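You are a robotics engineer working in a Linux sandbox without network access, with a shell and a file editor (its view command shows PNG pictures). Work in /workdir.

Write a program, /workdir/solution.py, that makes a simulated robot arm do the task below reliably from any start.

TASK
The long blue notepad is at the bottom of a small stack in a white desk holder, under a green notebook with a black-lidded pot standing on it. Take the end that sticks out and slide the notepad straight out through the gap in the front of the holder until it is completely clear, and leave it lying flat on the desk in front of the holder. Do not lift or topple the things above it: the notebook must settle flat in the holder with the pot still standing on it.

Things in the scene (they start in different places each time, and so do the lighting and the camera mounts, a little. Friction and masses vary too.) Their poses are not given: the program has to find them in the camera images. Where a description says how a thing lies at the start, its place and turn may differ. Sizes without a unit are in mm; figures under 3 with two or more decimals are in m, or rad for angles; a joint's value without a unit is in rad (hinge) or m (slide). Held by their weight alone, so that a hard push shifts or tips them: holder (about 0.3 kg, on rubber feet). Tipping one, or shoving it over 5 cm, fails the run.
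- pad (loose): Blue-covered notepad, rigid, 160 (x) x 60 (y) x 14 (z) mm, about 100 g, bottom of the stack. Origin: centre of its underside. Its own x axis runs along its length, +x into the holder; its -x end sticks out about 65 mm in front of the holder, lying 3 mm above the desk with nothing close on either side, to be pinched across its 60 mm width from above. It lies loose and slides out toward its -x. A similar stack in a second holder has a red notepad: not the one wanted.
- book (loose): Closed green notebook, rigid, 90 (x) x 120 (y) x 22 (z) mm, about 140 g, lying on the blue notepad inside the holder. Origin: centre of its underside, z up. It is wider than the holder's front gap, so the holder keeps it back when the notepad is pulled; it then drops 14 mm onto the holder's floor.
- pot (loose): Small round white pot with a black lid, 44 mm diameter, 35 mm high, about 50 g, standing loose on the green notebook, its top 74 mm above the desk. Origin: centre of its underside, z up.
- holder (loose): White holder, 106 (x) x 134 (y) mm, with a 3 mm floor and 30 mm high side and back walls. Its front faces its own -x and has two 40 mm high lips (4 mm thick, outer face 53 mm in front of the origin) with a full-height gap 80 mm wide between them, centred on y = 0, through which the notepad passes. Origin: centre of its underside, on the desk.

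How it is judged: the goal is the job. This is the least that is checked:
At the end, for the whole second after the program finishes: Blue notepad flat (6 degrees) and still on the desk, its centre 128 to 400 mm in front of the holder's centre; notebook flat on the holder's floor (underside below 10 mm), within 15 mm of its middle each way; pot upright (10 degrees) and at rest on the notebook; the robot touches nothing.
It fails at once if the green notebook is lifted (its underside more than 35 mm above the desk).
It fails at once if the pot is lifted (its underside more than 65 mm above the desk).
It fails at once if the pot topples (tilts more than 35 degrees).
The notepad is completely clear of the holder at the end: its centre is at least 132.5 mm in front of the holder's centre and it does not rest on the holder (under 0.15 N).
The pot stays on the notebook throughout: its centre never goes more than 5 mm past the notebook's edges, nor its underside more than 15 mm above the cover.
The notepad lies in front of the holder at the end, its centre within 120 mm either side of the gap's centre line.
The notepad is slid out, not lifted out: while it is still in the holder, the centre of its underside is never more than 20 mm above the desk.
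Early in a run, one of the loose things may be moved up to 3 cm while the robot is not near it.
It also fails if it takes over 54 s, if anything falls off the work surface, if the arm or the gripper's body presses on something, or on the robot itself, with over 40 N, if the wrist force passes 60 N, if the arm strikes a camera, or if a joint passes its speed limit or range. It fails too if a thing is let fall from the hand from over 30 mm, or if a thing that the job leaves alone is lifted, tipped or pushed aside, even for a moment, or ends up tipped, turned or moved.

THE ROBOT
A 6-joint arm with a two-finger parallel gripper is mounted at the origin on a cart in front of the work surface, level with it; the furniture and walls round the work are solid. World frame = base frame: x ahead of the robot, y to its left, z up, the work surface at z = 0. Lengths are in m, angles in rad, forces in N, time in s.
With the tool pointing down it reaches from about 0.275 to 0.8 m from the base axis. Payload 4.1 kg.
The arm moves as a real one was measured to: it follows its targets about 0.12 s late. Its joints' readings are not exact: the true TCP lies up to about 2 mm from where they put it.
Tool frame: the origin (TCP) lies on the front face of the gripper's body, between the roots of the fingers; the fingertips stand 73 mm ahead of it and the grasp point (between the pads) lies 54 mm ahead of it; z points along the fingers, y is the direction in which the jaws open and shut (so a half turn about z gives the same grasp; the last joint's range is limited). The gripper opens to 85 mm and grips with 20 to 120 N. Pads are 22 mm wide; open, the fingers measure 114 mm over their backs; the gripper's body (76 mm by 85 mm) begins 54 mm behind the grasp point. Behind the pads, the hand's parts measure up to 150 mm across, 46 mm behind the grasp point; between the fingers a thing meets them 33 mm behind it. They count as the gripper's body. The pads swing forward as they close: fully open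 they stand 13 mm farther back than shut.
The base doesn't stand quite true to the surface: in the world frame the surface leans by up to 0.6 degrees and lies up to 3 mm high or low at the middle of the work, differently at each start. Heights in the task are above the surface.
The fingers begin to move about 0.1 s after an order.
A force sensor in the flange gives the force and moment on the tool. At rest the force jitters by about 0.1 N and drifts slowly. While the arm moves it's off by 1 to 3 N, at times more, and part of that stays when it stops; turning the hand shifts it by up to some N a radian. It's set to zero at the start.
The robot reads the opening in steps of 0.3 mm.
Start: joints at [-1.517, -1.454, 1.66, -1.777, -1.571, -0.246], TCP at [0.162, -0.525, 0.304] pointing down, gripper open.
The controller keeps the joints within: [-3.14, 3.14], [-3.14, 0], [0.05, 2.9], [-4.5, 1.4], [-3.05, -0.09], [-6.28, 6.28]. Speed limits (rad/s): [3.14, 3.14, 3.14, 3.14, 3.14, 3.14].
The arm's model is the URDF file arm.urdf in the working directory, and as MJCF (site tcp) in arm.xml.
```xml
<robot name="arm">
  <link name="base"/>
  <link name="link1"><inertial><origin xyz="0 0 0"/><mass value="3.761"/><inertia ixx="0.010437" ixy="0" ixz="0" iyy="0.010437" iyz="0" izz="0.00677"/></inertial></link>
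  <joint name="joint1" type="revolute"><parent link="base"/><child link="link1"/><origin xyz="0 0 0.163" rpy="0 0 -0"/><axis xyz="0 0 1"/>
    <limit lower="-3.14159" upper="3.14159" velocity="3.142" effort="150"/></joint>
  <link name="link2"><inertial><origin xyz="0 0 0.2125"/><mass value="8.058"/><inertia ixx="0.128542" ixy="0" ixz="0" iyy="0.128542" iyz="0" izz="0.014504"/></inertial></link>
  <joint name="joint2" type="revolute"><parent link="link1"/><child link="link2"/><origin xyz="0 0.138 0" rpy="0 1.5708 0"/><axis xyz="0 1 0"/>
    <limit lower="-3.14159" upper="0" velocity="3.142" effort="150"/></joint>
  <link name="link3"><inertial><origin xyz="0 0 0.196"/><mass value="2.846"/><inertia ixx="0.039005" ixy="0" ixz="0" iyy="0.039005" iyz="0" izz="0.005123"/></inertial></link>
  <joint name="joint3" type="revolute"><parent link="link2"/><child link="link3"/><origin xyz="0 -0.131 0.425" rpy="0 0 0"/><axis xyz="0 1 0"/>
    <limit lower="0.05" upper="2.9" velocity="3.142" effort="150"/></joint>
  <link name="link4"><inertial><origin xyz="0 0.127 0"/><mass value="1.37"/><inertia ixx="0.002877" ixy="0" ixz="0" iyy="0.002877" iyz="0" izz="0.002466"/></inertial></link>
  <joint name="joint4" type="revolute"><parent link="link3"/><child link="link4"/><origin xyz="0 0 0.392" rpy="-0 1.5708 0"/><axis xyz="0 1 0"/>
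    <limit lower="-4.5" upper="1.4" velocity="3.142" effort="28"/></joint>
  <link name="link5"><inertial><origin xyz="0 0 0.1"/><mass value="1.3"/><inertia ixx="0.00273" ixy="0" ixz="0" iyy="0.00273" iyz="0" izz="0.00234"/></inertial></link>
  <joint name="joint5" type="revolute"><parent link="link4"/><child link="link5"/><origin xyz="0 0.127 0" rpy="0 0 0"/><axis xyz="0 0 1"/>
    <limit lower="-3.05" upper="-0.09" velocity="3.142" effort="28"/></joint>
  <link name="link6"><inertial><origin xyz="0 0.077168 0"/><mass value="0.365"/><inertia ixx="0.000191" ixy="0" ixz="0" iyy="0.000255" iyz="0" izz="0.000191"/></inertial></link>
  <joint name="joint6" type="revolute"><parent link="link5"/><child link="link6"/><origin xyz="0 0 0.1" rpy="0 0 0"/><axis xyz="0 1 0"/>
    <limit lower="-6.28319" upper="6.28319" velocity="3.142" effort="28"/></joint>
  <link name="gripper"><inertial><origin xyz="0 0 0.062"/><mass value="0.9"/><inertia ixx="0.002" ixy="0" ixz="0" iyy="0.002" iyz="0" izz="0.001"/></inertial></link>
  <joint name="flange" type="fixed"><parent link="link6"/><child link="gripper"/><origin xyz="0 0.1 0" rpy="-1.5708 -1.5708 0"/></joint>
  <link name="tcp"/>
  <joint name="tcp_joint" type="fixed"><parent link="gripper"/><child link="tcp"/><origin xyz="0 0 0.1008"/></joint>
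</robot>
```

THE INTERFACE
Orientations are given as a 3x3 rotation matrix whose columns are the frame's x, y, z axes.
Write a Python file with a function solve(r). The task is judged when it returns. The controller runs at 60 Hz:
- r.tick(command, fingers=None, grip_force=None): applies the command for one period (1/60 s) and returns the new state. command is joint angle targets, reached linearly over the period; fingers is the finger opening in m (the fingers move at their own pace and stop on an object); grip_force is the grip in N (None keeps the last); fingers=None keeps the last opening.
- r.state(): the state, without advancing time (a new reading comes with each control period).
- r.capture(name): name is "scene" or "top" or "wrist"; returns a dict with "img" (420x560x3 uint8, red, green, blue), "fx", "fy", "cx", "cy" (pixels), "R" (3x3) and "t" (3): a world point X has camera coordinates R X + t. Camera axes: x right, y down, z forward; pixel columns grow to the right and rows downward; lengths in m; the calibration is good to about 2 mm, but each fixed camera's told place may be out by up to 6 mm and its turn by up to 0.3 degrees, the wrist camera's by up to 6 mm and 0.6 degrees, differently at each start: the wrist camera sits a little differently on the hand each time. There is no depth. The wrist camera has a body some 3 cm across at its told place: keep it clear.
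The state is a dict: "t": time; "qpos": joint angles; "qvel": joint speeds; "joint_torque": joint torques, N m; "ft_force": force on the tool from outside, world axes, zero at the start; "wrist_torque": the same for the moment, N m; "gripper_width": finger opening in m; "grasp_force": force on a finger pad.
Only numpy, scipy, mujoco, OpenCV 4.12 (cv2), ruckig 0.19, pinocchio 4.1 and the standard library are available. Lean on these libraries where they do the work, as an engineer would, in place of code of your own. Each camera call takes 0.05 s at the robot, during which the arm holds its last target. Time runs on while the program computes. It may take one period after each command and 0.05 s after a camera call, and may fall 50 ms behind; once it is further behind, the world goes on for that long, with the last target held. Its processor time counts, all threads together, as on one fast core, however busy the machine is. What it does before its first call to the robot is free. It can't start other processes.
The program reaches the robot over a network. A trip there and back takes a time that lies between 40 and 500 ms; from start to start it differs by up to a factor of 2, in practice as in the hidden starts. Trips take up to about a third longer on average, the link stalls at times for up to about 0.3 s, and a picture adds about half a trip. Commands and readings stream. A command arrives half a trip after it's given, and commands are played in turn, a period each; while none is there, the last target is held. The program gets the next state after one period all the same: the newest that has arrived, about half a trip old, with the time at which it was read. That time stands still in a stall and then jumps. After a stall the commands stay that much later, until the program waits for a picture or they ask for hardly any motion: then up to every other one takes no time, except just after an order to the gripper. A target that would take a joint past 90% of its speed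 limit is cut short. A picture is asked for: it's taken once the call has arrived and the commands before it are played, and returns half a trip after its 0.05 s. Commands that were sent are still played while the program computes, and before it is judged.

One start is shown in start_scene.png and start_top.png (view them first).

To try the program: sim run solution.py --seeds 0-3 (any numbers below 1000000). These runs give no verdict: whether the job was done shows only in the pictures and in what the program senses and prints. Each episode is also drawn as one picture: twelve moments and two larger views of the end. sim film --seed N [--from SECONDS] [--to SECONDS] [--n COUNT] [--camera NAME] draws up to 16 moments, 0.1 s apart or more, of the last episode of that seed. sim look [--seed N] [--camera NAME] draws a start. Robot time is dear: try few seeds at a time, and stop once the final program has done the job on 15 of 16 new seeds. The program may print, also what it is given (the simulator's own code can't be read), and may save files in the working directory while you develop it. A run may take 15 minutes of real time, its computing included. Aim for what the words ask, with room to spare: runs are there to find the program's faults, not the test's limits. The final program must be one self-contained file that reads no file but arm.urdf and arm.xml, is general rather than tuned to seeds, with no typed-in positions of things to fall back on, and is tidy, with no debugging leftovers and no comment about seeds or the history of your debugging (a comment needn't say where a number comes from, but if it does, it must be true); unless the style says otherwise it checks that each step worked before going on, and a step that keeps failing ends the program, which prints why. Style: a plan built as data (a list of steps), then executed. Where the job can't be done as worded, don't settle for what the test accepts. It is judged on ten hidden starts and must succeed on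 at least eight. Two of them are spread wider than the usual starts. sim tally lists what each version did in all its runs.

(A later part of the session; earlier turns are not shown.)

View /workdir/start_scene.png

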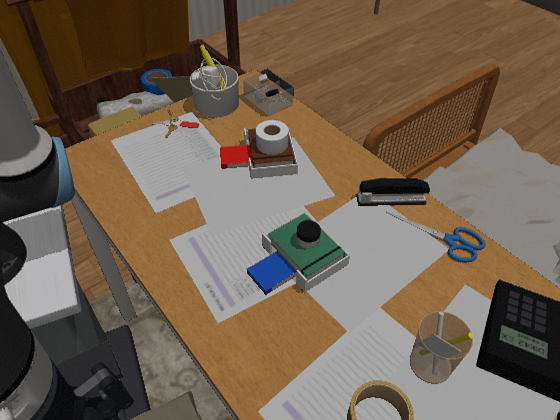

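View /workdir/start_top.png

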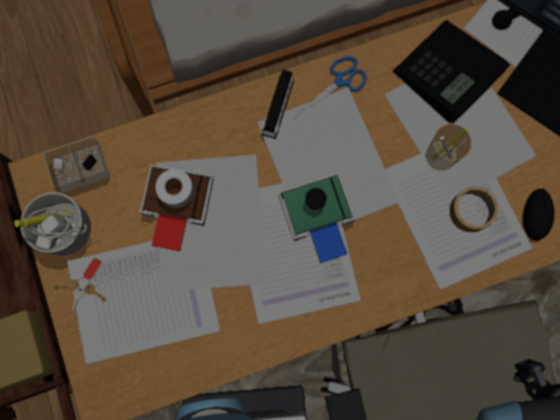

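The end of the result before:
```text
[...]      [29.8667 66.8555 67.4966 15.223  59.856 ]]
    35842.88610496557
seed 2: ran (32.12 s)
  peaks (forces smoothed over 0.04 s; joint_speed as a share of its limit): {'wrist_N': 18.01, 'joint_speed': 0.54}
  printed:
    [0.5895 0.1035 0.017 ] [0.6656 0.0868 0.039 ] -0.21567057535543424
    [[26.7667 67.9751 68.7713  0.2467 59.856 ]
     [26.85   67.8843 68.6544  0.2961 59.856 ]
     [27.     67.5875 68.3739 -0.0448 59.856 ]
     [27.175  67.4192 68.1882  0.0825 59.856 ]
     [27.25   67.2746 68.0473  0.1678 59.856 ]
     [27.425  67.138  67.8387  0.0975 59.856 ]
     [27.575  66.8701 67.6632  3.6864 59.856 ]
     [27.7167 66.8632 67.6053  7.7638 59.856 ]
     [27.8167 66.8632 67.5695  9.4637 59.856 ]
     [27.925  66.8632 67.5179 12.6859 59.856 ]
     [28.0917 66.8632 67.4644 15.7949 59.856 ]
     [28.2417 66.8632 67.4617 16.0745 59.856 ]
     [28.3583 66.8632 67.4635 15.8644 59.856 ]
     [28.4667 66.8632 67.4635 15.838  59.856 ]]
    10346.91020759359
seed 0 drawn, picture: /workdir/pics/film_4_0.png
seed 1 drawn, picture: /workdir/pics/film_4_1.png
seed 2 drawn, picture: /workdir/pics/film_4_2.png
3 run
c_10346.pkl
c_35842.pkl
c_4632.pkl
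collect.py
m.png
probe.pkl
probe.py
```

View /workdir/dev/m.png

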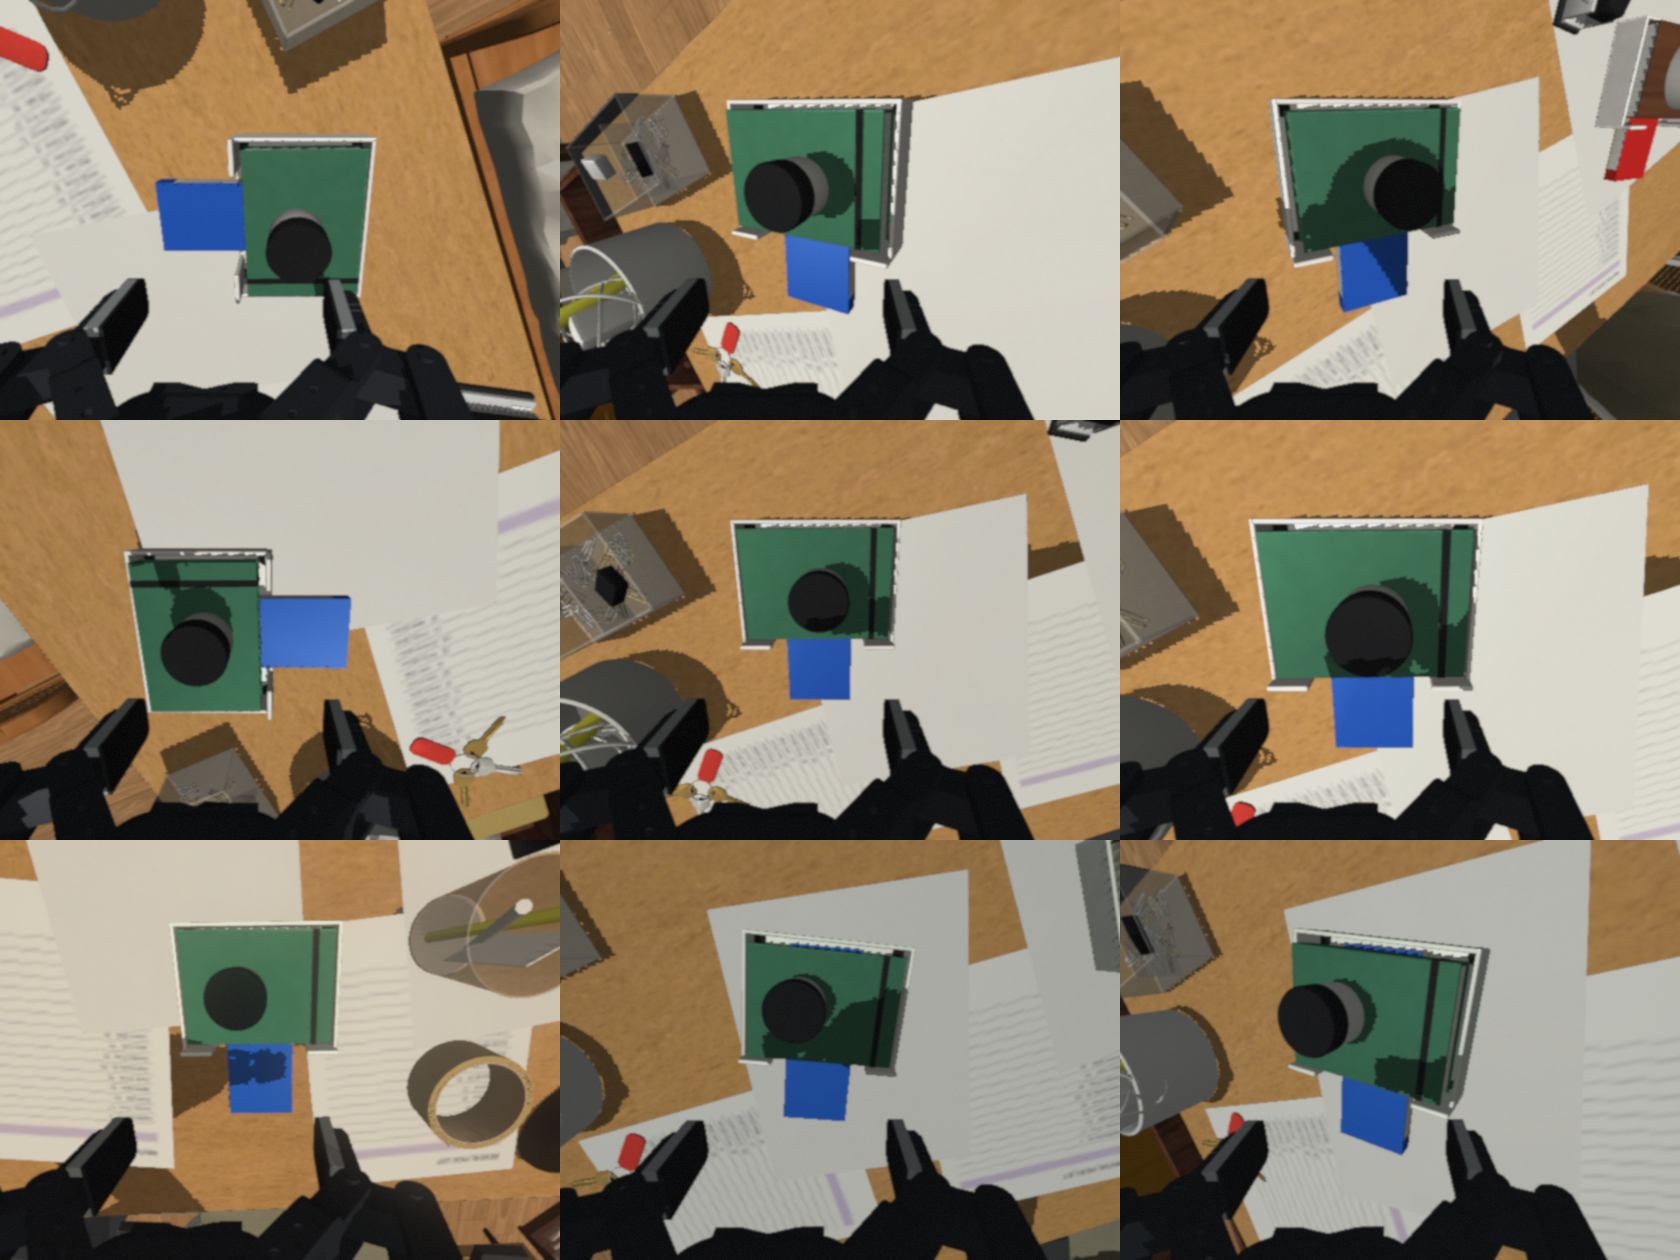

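```bash
cd /workdir; python -c "
import cv2,numpy as np,pickle,glob
F=sorted(glob.glob('dev/c_*.pkl'));rows=[]
for f in F:
  o=pickle.load(open(f,'rb'));row=[]
  for v in [o['views'][k] for k in (0,1,3,5)]+[o['top']]:
    h=cv2.cvtColor(v['img'],cv2.COLOR_RGB2HSV);k=cv2.morphologyEx(cv2.inRange(h,(103,130,20),(125,255,255)),cv2.MORPH_OPEN,np.ones((11,11)))
    g=cv2.morphologyEx(cv2.inRange(h,(50,60,20),(95,255,255)),cv2.MORPH_OPEN,np.ones((7,7)))
    print(np.percentile(h[k>0],[3,50,97],axis=0).T.astype(int).tolist(),np.percentile(h[g>0],[3,50,97],axis=0).T.astype(int).tolist())
    y,x=np.nonzero(k);row.append(cv2.resize(cv2.getRectSubPix(v['img'][...,::-1].copy(),(130,130),(int(x.mean())+.5,int(y.mean())+.5)),None,fx=3,fy=3,interpolation=0))
  rows.append(np.hstack(row))
cv2.imwrite('dev/m.png',np.vstack(rows))"
```

View /workdir/dev/m.png

```text
[[110, 110, 111], [172, 202, 205], [155, 169, 170]] [[71, 73, 74], [80, 113, 116], [67, 102, 107]]
[[109, 110, 111], [163, 183, 194], [165, 188, 197]] [[71, 73, 74], [79, 111, 117], [50, 115, 121]]
[[109, 110, 110], [156, 168, 178], [163, 193, 204]] [[71, 73, 74], [82, 113, 120], [46, 100, 113]]
[[109, 110, 111], [170, 197, 201], [166, 182, 190]] [[72, 73, 74], [89, 111, 118], [51, 113, 130]]
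[[109, 110, 111], [155, 172, 178], [102, 124, 127]] [[68, 71, 73], [76, 109, 120], [29, 67, 70]]
[[108, 109, 110], [172, 192, 196], [91, 177, 178]] [[65, 69, 74], [67, 91, 105], [64, 117, 126]]
[[108, 109, 110], [164, 188, 200], [86, 88, 160]] [[65, 69, 70], [73, 95, 106], [75, 116, 123]]
[[109, 109, 111], [152, 180, 193], [96, 181, 183]] [[67, 70, 71], [76, 103, 107], [63, 121, 127]]
[[108, 109, 110], [163, 192, 197], [98, 172, 192]] [[65, 69, 71], [74, 97, 105], [68, 129, 135]]
[[108, 109, 110], [158, 181, 186], [91, 115, 116]] [[64, 69, 70], [73, 105, 111], [34, 74, 78]]
[[109, 109, 110], [182, 204, 213], [73, 159, 160]] [[72, 74, 77], [85, 113, 125], [39, 95, 99]]
[[109, 109, 110], [175, 202, 206], [139, 157, 159]] [[73, 74, 76], [89, 114, 122], [42, 97, 102]]
[[108, 109, 110], [179, 197, 213], [72, 163, 167]] [[72, 74, 77], [87, 114, 127], [41, 46, 100]]
[[109, 109, 110], [174, 201, 205], [83, 174, 177]] [[73, 74, 76], [89, 113, 121], [46, 100, 112]]
[[109, 109, 111], [162, 185, 190], [109, 120, 122]] [[68, 72, 73], [72, 108, 113], [35, 72, 75]]
```

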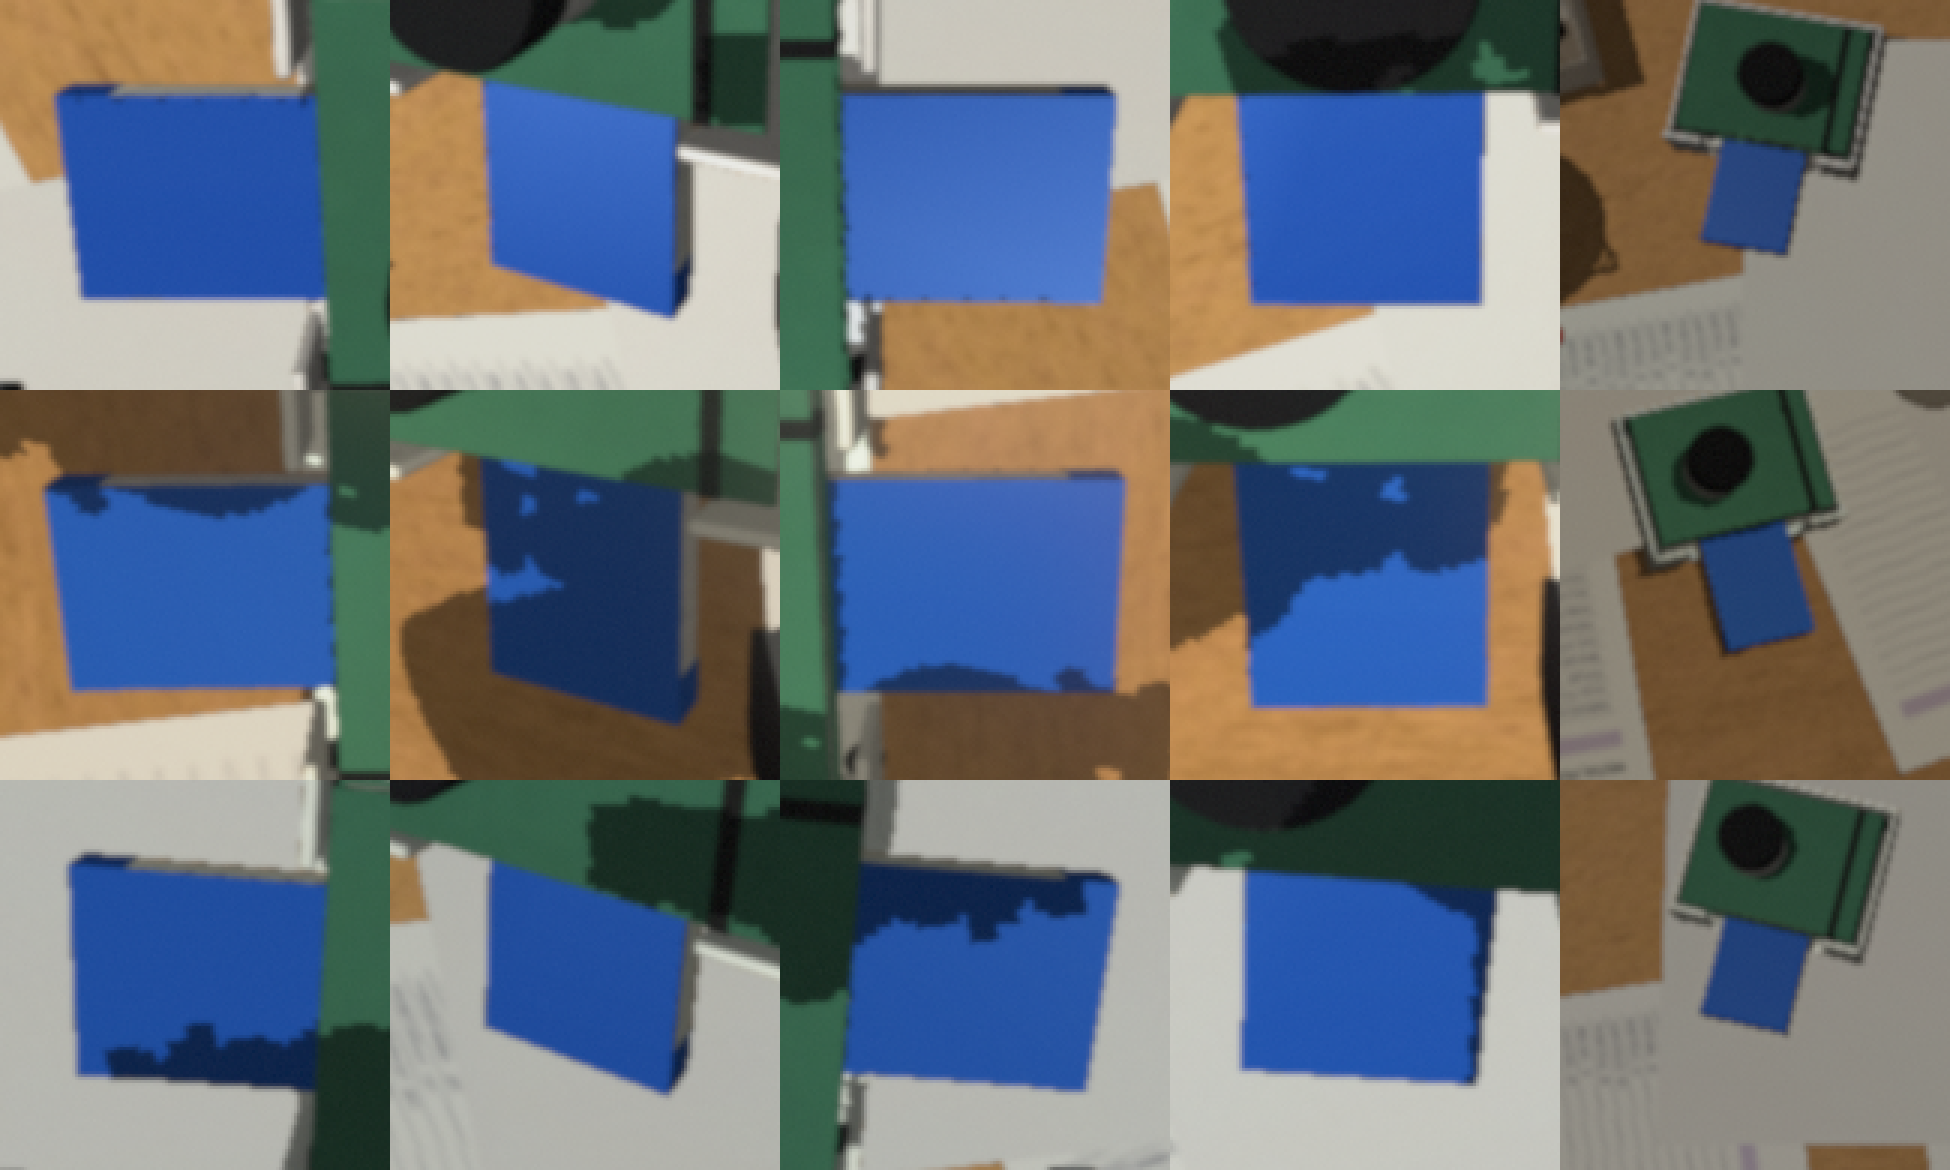

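```bash
cd /workdir; cat > solution.py <<'E'
"""Slide the blue notepad out from under the notebook and leave it on the desk.

The top camera finds the stack. Three wrist pictures, taken with the hand turned
differently, give the poses of notepad and notebook together with the error of
the wrist camera's mount. The fingertips feel for the desk, pinch the notepad,
draw it out along its own axis and set it down by touch. PLAN, at the end of
the file, lists the steps. Units: m, rad, N, s.
"""
from dataclasses import dataclass, replace
from typing import Callable, Optional

import cv2
import mujoco
import numpy as np
from ruckig import InputParameter, Ruckig, Synchronization, Trajectory
from scipy.optimize import least_squares
from scipy.spatial.transform import Rotation

# The things.
PAD_SIZE = np.array([0.160, 0.060])
PAD_THICKNESS = 0.014
BOOK_SIZE = np.array([0.090, 0.120])
BOOK_THICKNESS = 0.022
POT_RADIUS = 0.022
POT_HEIGHT = 0.035
HOLDER_FLOOR = 0.003
HOLDER_HALF_LENGTH = 0.053
PAD_TOP = HOLDER_FLOOR + PAD_THICKNESS
BOOK_TOP = PAD_TOP + BOOK_THICKNESS
BLUE = ((100, 100, 25), (124, 255, 255))  # OpenCV HSV bounds
GREEN = ((50, 45, 15), (92, 255, 255))

# The robot.
PERIOD = 1 / 60
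TIME_LIMIT = 54.0
JOINT_SPEED = np.array([1.0, 1.0, 1.0, 1.2, 1.2, 2.0])
JAWS_OPEN = 0.085
TIP_OPEN = 0.060  # TCP to fingertips, jaws open
TIP_PINCHING = 0.068  # the same with the jaws at the notepad's width
UP = np.array([0.0, 0.0, 1.0])

# The job.
SURVEY_TURN = 1.4  # of the hand, to either side
SURVEY_HEIGHT = 0.30  # of the camera, for the turned pictures
HOVER_HEIGHT = 0.18  # of the TCP, with the fingertips well above the pot
GRASP_INSET = 0.022  # from the notepad's end to the middle of the fingers
TIP_CLEARANCE = 0.0055  # fingertips above the desk while pulling
GRIP_FORCE = 40.0
PULL_SPEED = 0.03
PULL_FORCE_LIMIT = 20.0
FINAL_GAP = 0.030  # wanted between notepad and holder
LEAST_GAP = 0.012
TOUCH_FORCE = 3.0
TOUCH_SPEED = 0.003
TOUCH_LEAD = 0.0006  # how far a target may run ahead of the last reading


class StepFailed(Exception):
    """A step did not do what it should; the message says why."""


def require(condition, reason):
    if not condition:
        raise StepFailed(reason)


# ---------------------------------------------------------------- motion

def pointing_down(yaw):
    """Tool orientation with the fingers down and the x axis heading `yaw`."""
    return Rotation.from_euler("ZX", [yaw, np.pi]).as_matrix()


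def profile(start, goal, speed, acceleration):
    """A jerk-limited straight move from rest to rest, one sample per period."""
    request = InputParameter(len(start))
    request.current_position = list(start)
    request.target_position = list(goal)
    request.max_velocity = list(speed)
    request.max_acceleration = list(acceleration)
    request.max_jerk = [6 * a for a in acceleration]
    request.synchronization = Synchronization.Phase
    path = Trajectory(len(start))
    Ruckig(len(start)).calculate(request, path)
    times = np.append(np.arange(PERIOD, path.duration, PERIOD), path.duration)
    return [np.array(path.at_time(t)[0]) for t in times]


class Arm:
    """Kinematics and moves, allowing for readings that arrive late."""

    def __init__(self, robot):
        self.model = mujoco.MjModel.from_xml_path("arm.xml")
        self.data = mujoco.MjData(self.model)
        self.robot = robot
        self.state = robot.state()
        self.target = np.array(self.state["qpos"])

    def pose(self, joints=None):
        """TCP position and orientation at `joints`, by default the last target."""
        self.data.qpos[:] = self.target if joints is None else joints
        mujoco.mj_kinematics(self.model, self.data)
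        tcp = self.data.site("tcp")
        return tcp.xpos.copy(), tcp.xmat.reshape(3, 3).copy()

    def joints_for(self, position, orientation):
        """Newton inverse kinematics, from the present posture swung round to face the goal."""
        joints = self.target.copy()
        here = self.pose()[0]
        joints[0] += np.arctan2(position[1], position[0]) - np.arctan2(here[1], here[0])
        jacobian = np.zeros((6, 6))
        for _ in range(100):
            p, R = self.pose(joints)
            error = np.r_[position - p, Rotation.from_matrix(orientation @ R.T).as_rotvec()]
            if np.abs(error).max() < 1e-6:
                return joints
            mujoco.mj_comPos(self.model, self.data)
            mujoco.mj_jacSite(self.model, self.data, jacobian[:3], jacobian[3:],
                              self.model.site("tcp").id)
            step = np.linalg.solve(jacobian, error)
            step *= min(1.0, 0.2 / np.abs(step).max())
            joints = np.clip(joints + step, *self.model.jnt_range.T)
        raise StepFailed(f"the arm cannot reach {np.round(position, 3)}")

    def send(self, joints, fingers=None):
        self.target = joints
        self.state = self.robot.tick(joints, fingers, None if fingers is None else GRIP_FORCE)

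    def hold(self, seconds):
        """Stand still, and return the mean force on the tool meanwhile."""
        forces = []
        for _ in range(round(seconds / PERIOD)):
            self.send(self.target)
            forces.append(self.state["ft_force"])
        return np.mean(forces, axis=0)

    def wait_for(self, condition, timeout=3.0):
        """Stand still until `condition(state)` holds; False if it never does."""
        for _ in range(round(timeout / PERIOD)):
            self.send(self.target)
            if condition(self.state):
                return True
        return False

    def settle(self):
        def arrived(state):
            return (np.abs(state["qpos"] - self.target).max() < 0.001
                    and np.abs(state["qvel"]).max() < 0.008)
        require(self.wait_for(arrived), "the arm did not reach its target")

    def move(self, position, orientation):
        """Free move in joint space."""
        goal = self.joints_for(position, orientation)
        for joints in profile(self.target, goal, JOINT_SPEED, 2.5 * JOINT_SPEED):
            self.send(joints)
        self.settle()

    def move_straight(self, position, speed, force_limit=np.inf):
        """Straight move, given up if the force changes by more than `force_limit`."""
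        start, orientation = self.pose()
        length = max(np.linalg.norm(position - start), 1e-6)
        force_before = np.array(self.state["ft_force"])
        for (travel,) in profile([0.0], [length], [speed], [4 * speed]):
            self.send(self.joints_for(start + (position - start) * travel / length, orientation))
            force = np.linalg.norm(self.state["ft_force"] - force_before)
            if force > force_limit:
                self.move_straight(self.pose(self.state["qpos"])[0], speed)
                raise StepFailed(f"the hand met a force of {force:.0f} N")
        self.settle()

    def touch_down(self, reach):
        """Creep down at most `reach` until something resists; return the TCP's height there.

        The target stays within TOUCH_LEAD of the last reading, which bounds the
        force however late the readings are.
        """
        force_before = self.hold(0.2)[2]
        position, orientation = self.pose()
        lowest = position[2] - reach
        deadline = self.state["t"] + 15.0
        while position[2] > lowest and self.state["t"] < deadline:
            height = self.pose(self.state["qpos"])[0][2]
            if self.state["ft_force"][2] - force_before > TOUCH_FORCE:
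                position[2] = height
                self.send(self.joints_for(position, orientation))
                return height
            position[2] -= np.clip(position[2] - height + TOUCH_LEAD, 0, TOUCH_SPEED * PERIOD)
            self.send(self.joints_for(position, orientation))
        raise StepFailed("felt no desk where it should be")

    def set_jaws(self, opening):
        self.send(self.target, opening)


# ---------------------------------------------------------------- vision

@dataclass(frozen=True)
class Face:
    """Pose of a level rectangular cover: its centre and the heading of its x axis."""
    x: float
    y: float
    z: float
    yaw: float

    @property
    def centre(self):
        return np.array([self.x, self.y, self.z])

    @property
    def axis(self):
        return np.array([np.cos(self.yaw), np.sin(self.yaw), 0.0])

    def local(self, points):
        """World points as (x, y) in the face's frame."""
        c, s = np.cos(self.yaw), np.sin(self.yaw)
        return (points - self.centre)[..., :2] @ np.array([[c, -s], [s, c]])

    def outside(self, points, size):
        """How far each point lies outside the face's border (negative inside)."""
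        return (np.abs(self.local(points)) - size / 2).max(axis=-1)


class Picture:
    """A camera image with its told calibration."""

    def __init__(self, shot):
        self.hsv = cv2.cvtColor(shot["img"], cv2.COLOR_RGB2HSV)
        self.focal = np.array([shot["fx"], shot["fy"]])
        self.principal = np.array([shot["cx"], shot["cy"]])
        self.orientation = np.array(shot["R"]).T
        self.position = -self.orientation @ shot["t"]

    def on_plane(self, pixels, z, mount=(0.0,) * 6):
        """World points at height `z`; `mount` is the camera's shift and turn in its own axes."""
        origin = self.position + self.orientation @ mount[:3]
        orientation = self.orientation @ Rotation.from_rotvec(mount[3:]).as_matrix()
        rays = np.c_[(pixels - self.principal) / self.focal, np.ones(len(pixels))] @ orientation.T
        return origin + rays * ((z - origin[2]) / rays[:, 2:])

    def pixels_across(self, length):
        """Rough image size of a length on the desk, as an odd number of pixels."""
        return int(length * self.focal[0] / self.position[2]) | 1

    def outlines(self, colour):
        """Border pixels of each broad patch of a colour, leaving out the dents in it."""
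        speck, band = (np.ones((self.pixels_across(size),) * 2, np.uint8) for size in (0.005, 0.013))
        mask = cv2.morphologyEx(cv2.inRange(self.hsv, *colour), cv2.MORPH_OPEN, speck)
        mask = cv2.morphologyEx(mask, cv2.MORPH_CLOSE, band)
        found = []
        for contour in cv2.findContours(mask, cv2.RETR_EXTERNAL, cv2.CHAIN_APPROX_NONE)[0]:
            hull = cv2.convexHull(contour)
            least_area = max(self.pixels_across(0.035) ** 2, 0.6 * cv2.contourArea(hull))
            if cv2.contourArea(contour) > least_area:
                pixels = contour[::2, 0].astype(float)
                found.append(pixels[[cv2.pointPolygonTest(hull, p, True) < 2.5 for p in pixels]])
        return found


@dataclass(frozen=True)
class Sighting:
    """The notepad's and notebook's borders in one picture, with their rough poses."""
    picture: Picture
    pad_pixels: np.ndarray
    book_pixels: np.ndarray
    pad: Face
    book: Face


def bounding_face(points, heading):
    """Smallest rectangle round level points, its x axis nearest `heading`; and its size."""
    (x, y), _, degrees = cv2.minAreaRect(np.float32(1000 * points[:, :2]))
    yaw = heading + (np.radians(degrees) - heading + np.pi / 4) % (np.pi / 2) - np.pi / 4
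    face = Face(x / 1000, y / 1000, points[0, 2], yaw)
    return face, np.ptp(face.local(points), axis=0)


def sight_stack(picture, pad_z=PAD_TOP, book_z=BOOK_TOP):
    """Pick the blue and green patches that look most like the notepad in line with the notebook."""
    candidates = []
    greens = picture.outlines(GREEN)
    for blue in picture.outlines(BLUE):
        for green in greens:
            pad_points, book_points = picture.on_plane(blue, pad_z), picture.on_plane(green, book_z)
            dx, dy, _ = book_points.mean(axis=0) - pad_points.mean(axis=0)
            book, book_size = bounding_face(book_points, np.arctan2(dy, dx))
            shown, (length, width) = bounding_face(pad_points, book.yaw)
            misfit = (abs(width - PAD_SIZE[1]) + np.abs(book_size - BOOK_SIZE).sum()
                      + abs(book.local(shown.centre)[1]) / 2)
            if misfit < 0.06 and np.hypot(dx, dy) < 0.25:
                x, y, _ = shown.centre + shown.axis * (PAD_SIZE[0] - length) / 2
                # Where the blue ends at the notebook, it is not the notepad's own border.
                own = shown.local(pad_points)[:, 0] < length / 2 - 0.010
                pad = replace(shown, x=x, y=y)
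                candidates.append((misfit, Sighting(picture, blue[own], green, pad, book)))
    require(candidates, "no blue notepad by a green notebook in the picture")
    return min(candidates, key=lambda candidate: candidate[0])[1]


EDGE_NOISE = 0.0005
MOUNT_SPREAD = np.array([0.003] * 3 + [0.005] * 3)
DESK_SPREAD = 0.003


def fit_stack(sightings):
    """Fit both covers and the wrist camera's mount error to several sightings at once.

    Returns the notepad, the notebook, the mount error and the worst picture's misfit.
    """
    def unpack(v):
        return (Face(v[0], v[1], v[6] + PAD_TOP, v[2]), Face(v[3], v[4], v[6] + BOOK_TOP, v[5]),
                v[7:13], v[13:])

    def border_errors(v):
        pad, book, mount, bleed = unpack(v)
        return ([pad.outside(s.picture.on_plane(s.pad_pixels, pad.z, mount), PAD_SIZE) - bleed[0]
                 for s in sightings],
                [book.outside(s.picture.on_plane(s.book_pixels, book.z, mount), BOOK_SIZE) - bleed[1]
                 for s in sightings])

    def residuals(v):
        pad_errors, book_errors = border_errors(v)
        errors = np.concatenate(pad_errors + book_errors) / EDGE_NOISE
        # Cauchy loss, on the borders only; their pixels err together, so they weigh less.
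        robust = 0.3 * np.sign(errors) * np.sqrt(np.log1p(errors ** 2))
        return np.r_[robust, v[6] / DESK_SPREAD, v[7:13] / MOUNT_SPREAD, v[13:] / EDGE_NOISE]

    poses = np.mean([[s.pad.x, s.pad.y, s.pad.yaw, s.book.x, s.book.y, s.book.yaw]
                     for s in sightings], axis=0)
    best = least_squares(residuals, np.r_[poses, np.zeros(9)], x_scale=0.003, ftol=1e-5, max_nfev=60).x
    pad, book, mount, _ = unpack(best)
    return pad, book, mount, max(np.quantile(np.abs(e), 0.8) for e in border_errors(best)[0])


def fit_face(picture, pixels, size, guess, mount):
    """Fit one cover to its border in one picture, its height from its apparent size."""
    def errors(v):
        return Face(*v).outside(picture.on_plane(pixels, v[2], mount), size)

    fit = least_squares(errors, np.r_[guess.centre, guess.yaw], loss="soft_l1",
                        f_scale=EDGE_NOISE, x_scale=0.003, gtol=None, ftol=1e-5, max_nfev=60)
    require(np.median(np.abs(fit.fun)) < 0.002, "an outline has not the shape expected")
    return Face(*fit.x)


def lid_radius(picture, book, mount):
    """Radius of the largest black disc at the lid's height over the notebook."""
    green = cv2.inRange(picture.hsv, *GREEN) > 0
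    brightness = picture.hsv[..., 2]
    cover = np.quantile(brightness[green], 0.9)
    green = cv2.medianBlur(np.uint8(green), 7) > 0
    rows, columns = np.nonzero((brightness < 0.7 * cover) & ~green)
    points = picture.on_plane(np.c_[columns, rows], book.z + POT_HEIGHT, mount)
    mask = np.zeros(brightness.shape, np.uint8)
    mask[rows, columns] = book.outside(points, BOOK_SIZE) < POT_RADIUS
    radii = cv2.distanceTransform(mask, cv2.DIST_L2, 5)[rows, columns]
    depths = (points - picture.position) @ picture.orientation[:, 2]
    return np.max(radii * depths, initial=0.0) / picture.focal[0]


# ---------------------------------------------------------------- steps

@dataclass
class Job:
    """The arm and what is known so far. Each step raises StepFailed unless it worked."""
    arm: Arm
    pad: Optional[Face] = None
    book: Optional[Face] = None
    mount: Optional[np.ndarray] = None
    desk: float = 0.0

    def picture(self, camera):
        return Picture(self.arm.robot.capture(camera))

    def over_grasp(self, height):
        """The point `height` above the desk over the place to be pinched."""
        x, y, _ = self.pad.centre - self.pad.axis * (PAD_SIZE[0] / 2 - GRASP_INSET)
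        return np.array([x, y, self.desk + height])

    def gap(self):
        """From the notepad's inner end to the holder's front, the notebook marking its middle."""
        return self.pad.local(self.book.centre)[0] - PAD_SIZE[0] / 2 - HOLDER_HALF_LENGTH


def find_stack(job):
    sighting = sight_stack(job.picture("top"))
    job.pad, job.book = sighting.pad, sighting.book


def survey_stack(job):
    arm = job.arm
    arm.move(job.over_grasp(HOVER_HEIGHT + 0.05) + 0.03 * job.pad.axis, pointing_down(job.pad.yaw))
    first = sight_stack(job.picture("wrist"))
    job.pad, sightings = first.pad, [first]

    position, orientation = arm.pose()
    camera_place = orientation.T @ (first.picture.position - position)
    sight_line = orientation.T @ first.picture.orientation[:, 2]
    lean = Rotation.align_vectors([UP], [sight_line])[0].as_matrix()  # camera straight down
    for turn in (-SURVEY_TURN, SURVEY_TURN):
        orientation = pointing_down(job.pad.yaw + turn) @ lean
        viewpoint = job.over_grasp(SURVEY_HEIGHT) + 0.06 * job.pad.axis
        arm.move(viewpoint - orientation @ camera_place, orientation)
        sightings.append(sight_stack(job.picture("wrist")))

    pad, book, mount, misfit = fit_stack(sightings)
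    job.pad = sightings[-1].pad
    require(misfit < 0.0012 and np.all(np.abs(mount) < 4 * MOUNT_SPREAD),
            f"the pictures disagree (by {1000 * misfit:.1f} mm): the stack may have moved")
    job.pad, job.book, job.mount, job.desk = pad, book, mount, pad.z - PAD_TOP


def line_up(job):
    job.arm.move(job.over_grasp(HOVER_HEIGHT), pointing_down(job.pad.yaw))
    job.arm.move_straight(job.over_grasp(TIP_OPEN + 0.05), 0.15)
    seen = sight_stack(job.picture("wrist"), job.pad.z, job.book.z)
    aimed_at = job.over_grasp(0.0)
    pad = fit_face(seen.picture, seen.pad_pixels, PAD_SIZE, seen.pad, job.mount)
    shift = np.linalg.norm(replace(job, pad=pad).over_grasp(0.0) - aimed_at)
    if shift > 0.004:
        job.pad, job.book = pad, seen.book
        raise StepFailed(f"the notepad lies {1000 * shift:.0f} mm from where it was")


def feel_desk(job):
    job.arm.move_straight(job.over_grasp(TIP_OPEN + 0.005), 0.05, force_limit=12.0)
    job.desk = job.arm.touch_down(0.014) - TIP_OPEN
    job.arm.move_straight(job.over_grasp(TIP_PINCHING + TIP_CLEARANCE), 0.05)


def holding_pad(state):
    return abs(state["gripper_width"] - PAD_SIZE[1]) < 0.004 and state["grasp_force"] > GRIP_FORCE / 4


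def pinch_pad(job):
    job.arm.set_jaws(PAD_SIZE[1] - 0.010)
    require(job.arm.wait_for(holding_pad), "the fingers did not close on the notepad")
    job.arm.hold(0.2)


def pull_pad(job):
    goal = job.arm.pose()[0] - job.pad.axis * (FINAL_GAP - job.gap())
    job.arm.move_straight(goal, PULL_SPEED, PULL_FORCE_LIMIT)
    require(holding_pad(job.arm.state), "the notepad slipped out of the fingers")


def set_pad_down(job):
    job.arm.touch_down(TIP_CLEARANCE + 0.004)


def let_go(job):
    opening = PAD_SIZE[1] + 0.016
    job.arm.set_jaws(opening)
    require(job.arm.wait_for(lambda state: state["gripper_width"] > opening - 0.002),
            "the fingers did not open")
    position = job.arm.pose()[0]
    position[2] = max(position[2], job.desk + HOVER_HEIGHT)
    job.arm.move_straight(position, 0.15)
    job.arm.set_jaws(JAWS_OPEN)


def inspect(job):
    x, y, _ = job.book.centre - 0.11 * job.pad.axis
    job.arm.move(np.array([x, y, job.desk + HOVER_HEIGHT + 0.07]), pointing_down(job.pad.yaw))
    settled = job.desk + HOLDER_FLOOR + BOOK_THICKNESS
    seen = sight_stack(job.picture("wrist"), job.desk + PAD_THICKNESS, settled)
    job.pad = fit_face(seen.picture, seen.pad_pixels, PAD_SIZE, seen.pad, job.mount)
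    job.book = fit_face(seen.picture, seen.book_pixels, BOOK_SIZE, seen.book, job.mount)
    print("gap", job.gap(), "book dz", job.book.z - settled, "lid", lid_radius(seen.picture, job.book, job.mount))


@dataclass(frozen=True)
class Step:
    name: str
    action: Callable[[Job], None]
    tries: int = 2


PLAN = [
    Step("find the stack", find_stack, 3),
    Step("survey the stack", survey_stack, 3),
    Step("line up over the notepad", line_up, 3),
    Step("feel for the desk", feel_desk),
    Step("pinch the notepad", pinch_pad),
    Step("pull the notepad out", pull_pad, 1),
    Step("set the notepad down", set_pad_down),
    Step("let go", let_go),
    Step("inspect", inspect),
]


def solve(r):
    cv2.setNumThreads(1)
    job = Job(Arm(r))
    for step in PLAN:
        for _ in range(step.tries):
            try:
                step.action(job)
                break
            except StepFailed as failure:
                print(step.name, failure)
        else:
            return
E
cat > dev/tail.py <<'E'

# ---- development instrumentation
import pickle, time as _time
_solve = solve
class _Rec:
    def __init__(s, r): s.r=r; s.log=[]; s.shots=[]; s.step=''
    def state(s): return s.r.state()
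    def tick(s,q,f=None,g=None):
        st=s.r.tick(q,f,g); s.log.append((s.step,q,st)); return st
    def capture(s,n):
        c=s.r.capture(n); s.shots.append((s.step,n,c)); return c
_fs=fit_stack
def fit_stack(s):
    t=_time.process_time();o=_fs(s);print('   fit: mount',np.round(1000*o[2],1),'misfit %.2f desk %.1f yaw pad-book %.1f cpu %.2f'%(1000*o[3],1000*(o[0].z-PAD_TOP),np.degrees(o[0].yaw-o[1].yaw),_time.process_time()-t),'book in pad',np.round(1000*o[0].local(o[1].centre),1),'book at',np.round([o[1].x,o[1].y,o[1].yaw],3));return o
def solve(r):
    R=_Rec(r);T=[];J=[]
    def wrap(st):
        def f(job):
            R.step=st.action.__name__;n=len(R.log)
            try: st.action(job)
            finally:
                F=np.array([l[2]['ft_force'] for l in R.log[n:]] or [[0,0,0]])
                T.append('%s %.1fs %.0fN'%(R.step,r.state()['t'],np.linalg.norm(F-F[0],axis=1).max()))
                J.append((R.step,job.pad and vars(job.pad),job.book and vars(job.book),job.mount,job.desk))
                if R.step=='feel_desk':print('   desk felt %.1f (vision error %.1f)'%(1000*job.desk,1000*(J[-2][4]-job.desk)))
        return replace(st,action=f)
    keep=list(PLAN);PLAN[:]=[wrap(s) for s in PLAN]
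    try:_solve(R)
    finally:PLAN[:]=keep
    print('  ',' | '.join(T))
    name='dev/r_%d.pkl'%(int(R.shots[0][2]['fx']*1e3)%100000);print('  ',name)
    pickle.dump(dict(log=R.log,shots=R.shots,J=J),open(name,'wb'))
E
cat solution.py dev/tail.py > dev/dbg.py; sim run dev/dbg.py --seeds 0-2
```

```text
seed 0: ran (34.53 s)
  peaks (forces smoothed over 0.04 s; joint_speed as a share of its limit): {'wrist_N': 13.5, 'joint_speed': 0.63}
  printed:
       fit: mount [-2.7 -3.4 -0.2  3.2  3.5  0.6] misfit 0.74 desk 1.3 yaw pad-book 0.4 cpu 0.06 book in pad [33.5 -1.3] book at [ 0.609  0.027 -0.239]
       desk felt 2.2 (vision error -1.0)
    gap 0.033786639349687404 book dz -0.0010077350603620722 lid 0.020832993113777648
       find_stack 0.3s 0N | survey_stack 9.2s 20N | line_up 13.1s 14N | feel_desk 19.9s 13N | pinch_pad 20.6s 6N | pull_pad 26.0s 6N | set_pad_down 28.4s 4N | let_go 30.9s 11N | inspect 33.1s 3N
       dev/r_60197.pkl
seed 1: ran (33.02 s)
  peaks (forces smoothed over 0.04 s; joint_speed as a share of its limit): {'wrist_N': 9.29, 'joint_speed': 0.63}
  printed:
       fit: mount [ 2.2 -2.9  1.2  2.3  3.4 -3. ] misfit 0.41 desk -3.8 yaw pad-book 0.1 cpu 0.06 book in pad [42.6 -1.7] book at [ 0.586 -0.35   0.216]
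       desk felt -1.0 (vision error -2.8)
    gap 0.03223822257125234 book dz -0.005579391259144639 lid 0.021489906781741945
       find_stack 0.4s 0N | survey_stack 9.2s 14N | line_up 13.3s 10N | feel_desk 19.0s 10N | pinch_pad 19.9s 4N | pull_pad 24.8s 5N | set_pad_down 27.0s 5N | let_go 29.3s 6N | inspect 31.5s 2N
       dev/r_60197.pkl
seed 2: ran (36.23 s)
  peaks (forces smoothed over 0.04 s; joint_speed as a share of its limit): {'wrist_N': 11.06, 'joint_speed': 0.63}
  printed:
       fit: mount [-2.3 -4.  -1.2  2.3 -1.2 -5. ] misfit 0.67 desk -2.3 yaw pad-book -0.3 cpu 0.09 book in pad [37.1 -0.6] book at [ 0.661  0.085 -0.207]
       desk felt -0.4 (vision error -1.9)
    gap 0.03323460395114473 book dz -0.0020348185212328944 lid 0.0207184588248433
       find_stack 0.4s 0N | survey_stack 9.9s 5N | line_up 14.0s 4N | feel_desk 20.8s 12N | pinch_pad 21.7s 5N | pull_pad 26.8s 6N | set_pad_down 29.7s 4N | let_go 32.3s 8N | inspect 34.7s 3N
       dev/r_60197.pkl
seed 0 drawn, picture: /workdir/pics/film_7_0.png
seed 1 drawn, picture: /workdir/pics/film_7_1.png
seed 2 drawn, picture: /workdir/pics/film_7_2.png
3 run
```

View /workdir/pics/film_7_0.png

```bash
cd /workdir; sim film --seed 2 --from 21 --to 31 --n 16 --camera wrist; cat > dev/plot.py <<'E'
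import pickle,sys,numpy as np
sys.path.insert(0,'.')
import solution as S
o=pickle.load(open(sys.argv[1],'rb'))
class R:
    def state(s):return o['log'][0][2]
a=S.Arm(R());np.set_printoptions(precision=2,suppress=True,linewidth=150)
pad=S.Face(**[j for j in o['J'] if j[0]=='feel_desk'][0][1]);M=S.Rotation.from_euler('z',pad.yaw).as_matrix()
for st,q,s in o['log'][::12]:
    if st in('feel_desk','pinch_pad','pull_pad','set_pad_down','let_go'):
        print(st,round(s['t'],2),1000*(a.pose(s['qpos'])[0]-[pad.x,pad.y,0])@M,s['ft_force']@M,round(1000*s['gripper_width'],1),round(s['grasp_force'],1))
E
python dev/plot.py dev/r_60197.pkl
```

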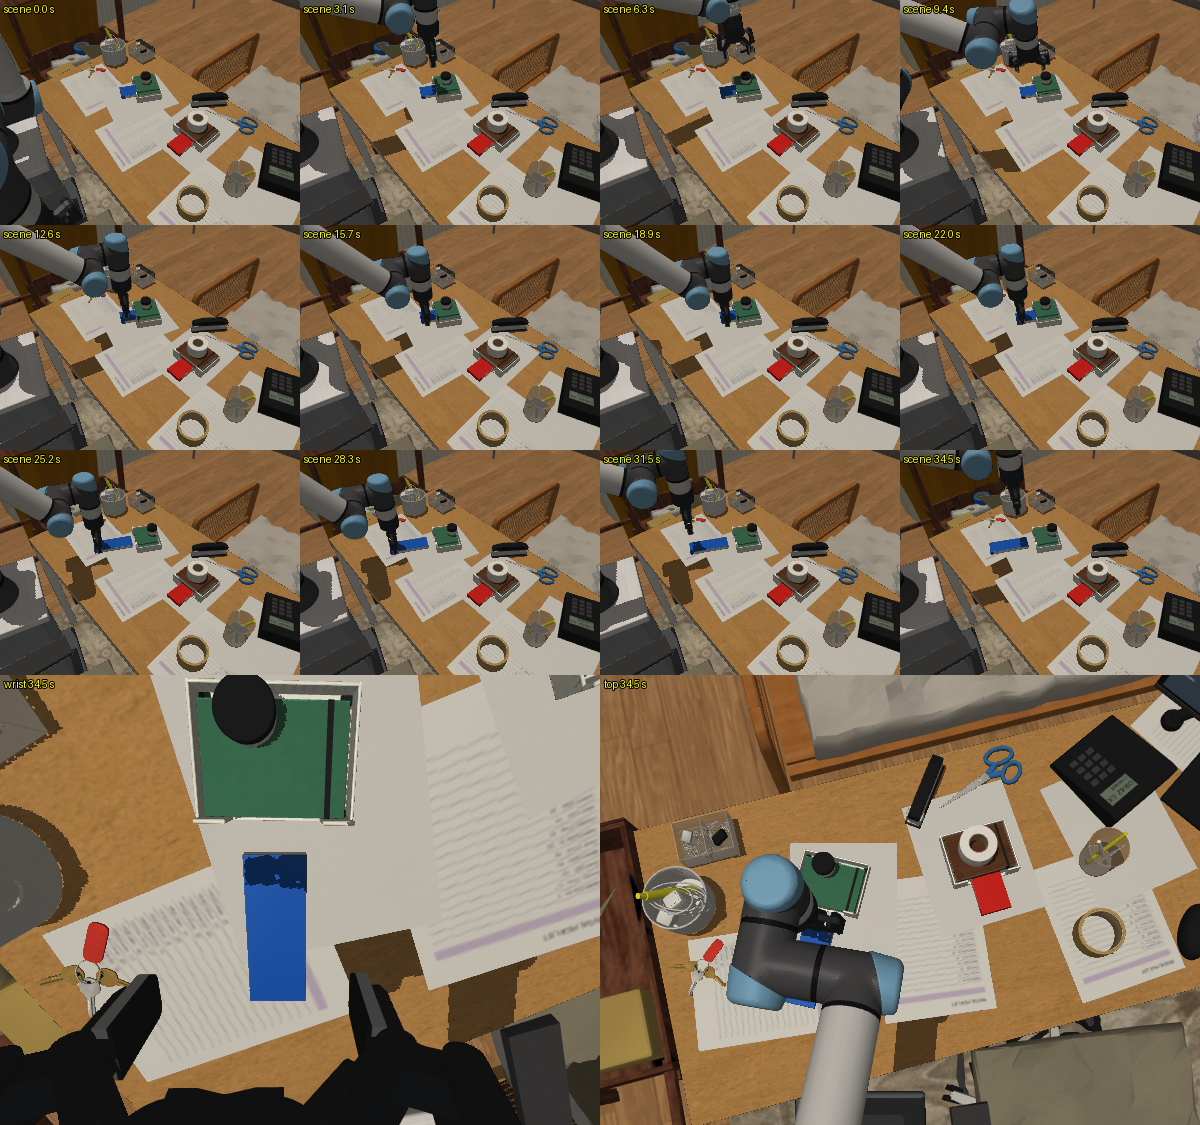

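```text
picture: /workdir/pics/part_0_2.png
feel_desk 13.32 [-58.     0.   111.28] [-8.47 -5.36  0.28] 85.3 0.0
feel_desk 13.56 [-58.    -0.   111.27] [-8.72 -5.39  0.39] 85.3 0.0
feel_desk 13.77 [-57.97   0.01 110.28] [-8.74 -5.33  0.71] 85.3 0.0
feel_desk 13.99 [-58.02   0.   103.13] [-9.62 -5.37  1.19] 85.3 0.0
feel_desk 14.19 [-57.98   0.01  94.43] [-8.99 -5.73  0.42] 85.3 0.0
feel_desk 14.36 [-57.99  -0.    86.1 ] [-8.95 -5.65  0.18] 85.3 0.0
feel_desk 14.58 [-57.99   0.    74.95] [-8.72 -5.33 -0.48] 85.3 0.0
feel_desk 14.77 [-58.04  -0.    68.16] [-8.88 -5.18  0.36] 85.3 0.0
feel_desk 14.98 [-58.02  -0.    66.32] [-8.98 -5.51  0.21] 85.3 0.0
feel_desk 15.12 [-58.    -0.    66.27] [-8.99 -5.55  0.4 ] 85.3 0.0
feel_desk 15.38 [-57.99  -0.    66.28] [-8.87 -5.54  0.28] 85.3 0.0
feel_desk 15.53 [-58.     0.01  66.27] [-8.93 -5.63  0.3 ] 85.3 0.0
feel_desk 15.77 [-58.    -0.    65.79] [-8.57 -5.47  0.4 ] 85.3 0.0
feel_desk 15.97 [-58.    -0.    65.67] [-9.   -5.14  0.3 ] 85.3 0.0
feel_desk 16.14 [-58.    -0.    65.42] [-8.74 -5.23  0.24] 85.3 0.0
feel_desk 16.38 [-58.     0.    65.08] [-9.06 -5.43  0.49] 85.3 0.0
feel_desk 16.53 [-57.99  -0.    64.98] [-9.1  -5.4   0.47] 85.3 0.0
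feel_desk 16.77 [-58.     0.    64.56] [-9.15 -5.43  0.14] 85.3 0.0
feel_desk 16.98 [-58.   -0.   64.4] [-9.02 -5.44  0.13] 85.3 0.0
feel_desk 17.18 [-58.     0.    64.09] [-9.07 -5.42  0.19] 85.3 0.0
feel_desk 17.38 [-58.    -0.    63.82] [-8.76 -5.58  0.2 ] 85.3 0.0
feel_desk 17.57 [-58.    -0.    63.59] [-9.21 -5.77 -0.12] 85.3 0.0
feel_desk 17.73 [-58.01   0.    63.32] [-9.22 -5.6  -0.33] 85.3 0.0
feel_desk 17.98 [-58.    -0.    63.09] [-9.31 -5.55 -0.11] 85.3 0.0
feel_desk 18.16 [-58.01  -0.    62.78] [-9.04 -5.5   0.09] 85.3 0.0
feel_desk 18.38 [-58.    -0.    62.54] [-9.11 -5.54  0.16] 85.3 0.0
feel_desk 18.5 [-57.99   0.01  62.4 ] [-9.01 -5.9   0.25] 85.3 0.0
feel_desk 18.77 [-57.97   0.01  62.18] [-12.14  -6.91   6.12] 85.3 3.0
feel_desk 18.98 [-57.94   0.02  62.13] [-13.86  -7.73   9.94] 85.3 4.9
feel_desk 19.17 [-58.01   0.01  62.31] [-8.75 -5.47  0.08] 85.3 0.0
feel_desk 19.33 [-58.04  -0.01  64.4 ] [-9.51 -5.93 -1.05] 85.3 0.0
feel_desk 19.57 [-58.     0.    71.11] [-8.53 -5.36 -0.36] 85.3 0.0
feel_desk 19.74 [-57.96   0.01  74.96] [-9.25 -5.53 -0.07] 85.3 0.0
pinch_pad 19.97 [-57.99  -0.    75.72] [-8.81 -5.54 -0.22] 85.3 0.0
pinch_pad 20.18 [-58.     0.    75.73] [-8.96 -5.35 -0.4 ] 85.3 0.0
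pinch_pad 20.32 [-58.     0.    75.73] [-8.89 -5.32 -0.4 ] 76.6 0.0
pinch_pad 20.59 [-57.92  -0.    75.93] [-10.25  -5.76   4.01] 58.8 41.8
pull_pad 20.77 [-57.91  -0.01  75.94] [-10.6   -5.83   3.86] 58.8 41.8
pull_pad 20.98 [-57.91  -0.    75.94] [-10.54  -5.89   4.12] 58.8 41.8
pull_pad 21.15 [-57.92  -0.    75.95] [-10.14  -5.52   3.74] 58.8 41.8
pull_pad 21.36 [-59.19  -0.02  76.04] [-7.3  -5.24  3.09] 58.8 42.1
pull_pad 21.58 [-64.82  -0.02  76.02] [-6.86 -5.26  1.7 ] 58.5 42.2
pull_pad 21.77 [-70.54  -0.02  76.01] [-6.55 -4.82  1.95] 58.5 42.3
pull_pad 21.95 [-75.41  -0.02  76.  ] [-6.84 -5.27  1.93] 58.5 42.3
pull_pad 22.15 [-81.31  -0.03  75.97] [-6.88 -5.34  1.24] 58.5 42.4
pull_pad 22.38 [-88.33  -0.01  75.95] [-6.84 -4.92  1.39] 58.5 42.4
pull_pad 22.53 [-91.52   0.    75.98] [-6.7  -5.25  1.4 ] 58.5 42.4
pull_pad 22.77 [-97.13  -0.02  75.93] [-6.71 -5.58  1.  ] 58.5 42.5
pull_pad 22.98 [-103.36   -0.01   75.92] [-7.45 -5.79  0.95] 58.5 42.5
pull_pad 23.18 [-109.37   -0.02   75.9 ] [-7.82 -5.36  0.24] 58.5 42.5
pull_pad 23.39 [-115.73   -0.01   75.82] [-8.13 -5.43  0.22] 58.5 42.8
pull_pad 23.58 [-121.53   -0.     75.77] [-7.32 -5.5  -0.33] 58.5 42.9
pull_pad 23.76 [-126.8    -0.01   75.75] [-8.11 -5.28 -0.24] 58.5 42.9
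pull_pad 23.93 [-131.81   -0.     75.74] [-7.78 -5.6  -0.81] 58.5 42.9
pull_pad 24.06 [-135.81   -0.     75.74] [-8.15 -5.46 -1.43] 58.5 42.9
pull_pad 24.38 [-145.57    0.     75.73] [-8.31 -5.82 -0.55] 58.5 42.9
pull_pad 24.55 [-149.91   -0.01   75.73] [-8.16 -5.13 -0.74] 58.5 42.9
pull_pad 24.78 [-156.61   -0.     75.7 ] [-9.21 -5.29 -0.74] 58.5 43.1
pull_pad 24.98 [-162.42   -0.     75.64] [-8.38 -5.73 -1.54] 58.5 43.1
pull_pad 25.18 [-168.66   -0.     75.65] [-8.67 -5.75 -1.85] 58.5 43.1
pull_pad 25.34 [-173.41   -0.     75.65] [-9.12 -5.48 -1.45] 58.5 43.1
pull_pad 25.57 [-180.16   -0.     75.65] [-8.24 -5.85 -1.74] 58.5 43.1
pull_pad 25.77 [-185.61   -0.     75.66] [-8.92 -5.22 -0.74] 58.5 43.1
pull_pad 25.98 [-187.44   -0.01   75.65] [-8.68 -5.43 -0.83] 58.5 43.1
set_pad_down 26.17 [-187.54   -0.01   75.65] [-8.68 -5.47 -0.77] 58.5 43.1
set_pad_down 26.38 [-187.55   -0.01   75.65] [-8.77 -5.64 -1.11] 58.5 43.1
set_pad_down 26.56 [-187.55   -0.01   75.64] [-8.6  -5.14 -1.05] 58.5 43.1
set_pad_down 26.74 [-187.55   -0.01   75.28] [-8.69 -5.67 -1.15] 58.5 43.1
set_pad_down 26.92 [-187.55   -0.01   74.99] [-8.56 -5.8  -1.15] 58.5 43.1
set_pad_down 27.18 [-187.55   -0.01   74.75] [-8.55 -5.68 -1.1 ] 58.5 43.1
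set_pad_down 27.38 [-187.55   -0.     74.6 ] [-8.62 -5.58 -1.14] 58.5 43.1
set_pad_down 27.59 [-187.54   -0.01   74.28] [-8.63 -5.32 -0.84] 58.5 43.1
set_pad_down 27.77 [-187.55   -0.01   73.95] [-8.8  -5.6  -1.19] 58.5 43.1
set_pad_down 27.98 [-187.55   -0.     73.65] [-9.2  -5.56 -1.22] 58.5 43.1
set_pad_down 28.18 [-187.55   -0.01   73.33] [-8.99 -5.55 -0.96] 58.5 43.1
let_go 28.36 [-187.47    0.     73.19] [-9.77 -5.49  3.07] 58.5 43.4
let_go 28.42 [-187.42    0.01   73.16] [-10.73  -5.61   5.74] 58.5 43.7
let_go 28.79 [-187.15    0.05   73.07] [-11.99  -5.61  13.05] 58.5 44.4
let_go 28.92 [-187.19    0.05   73.12] [-8.33 -5.28  4.38] 58.5 43.6
let_go 29.15 [-187.46   -0.     73.18] [-8.6  -5.57  0.05] 75.9 0.0
let_go 29.37 [-187.46    0.     73.19] [-8.69 -5.48  0.16] 75.9 0.0
let_go 29.55 [-187.47   -0.     73.18] [-8.7  -5.5  -0.01] 75.9 0.0
let_go 29.77 [-187.55   -0.02   74.87] [-9.05 -5.03 -0.64] 75.9 0.0
let_go 29.98 [-187.48   -0.01   93.34] [-8.28 -4.65 -1.24] 75.9 0.0
let_go 30.15 [-187.31    0.01  117.35] [-9.69 -5.82 -0.19] 75.9 0.0
let_go 30.33 [-187.28    0.02  144.8 ] [-8.89 -5.68 -0.58] 75.9 0.0
let_go 30.58 [-187.36    0.02  172.81] [-8.59 -6.   -0.69] 75.9 0.0
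let_go 30.77 [-187.38    0.02  181.37] [-9.21 -5.09 -0.06] 75.9 0.0
let_go 30.94 [-187.45    0.    182.19] [-9.13 -5.78  0.05] 75.9 0.0
```

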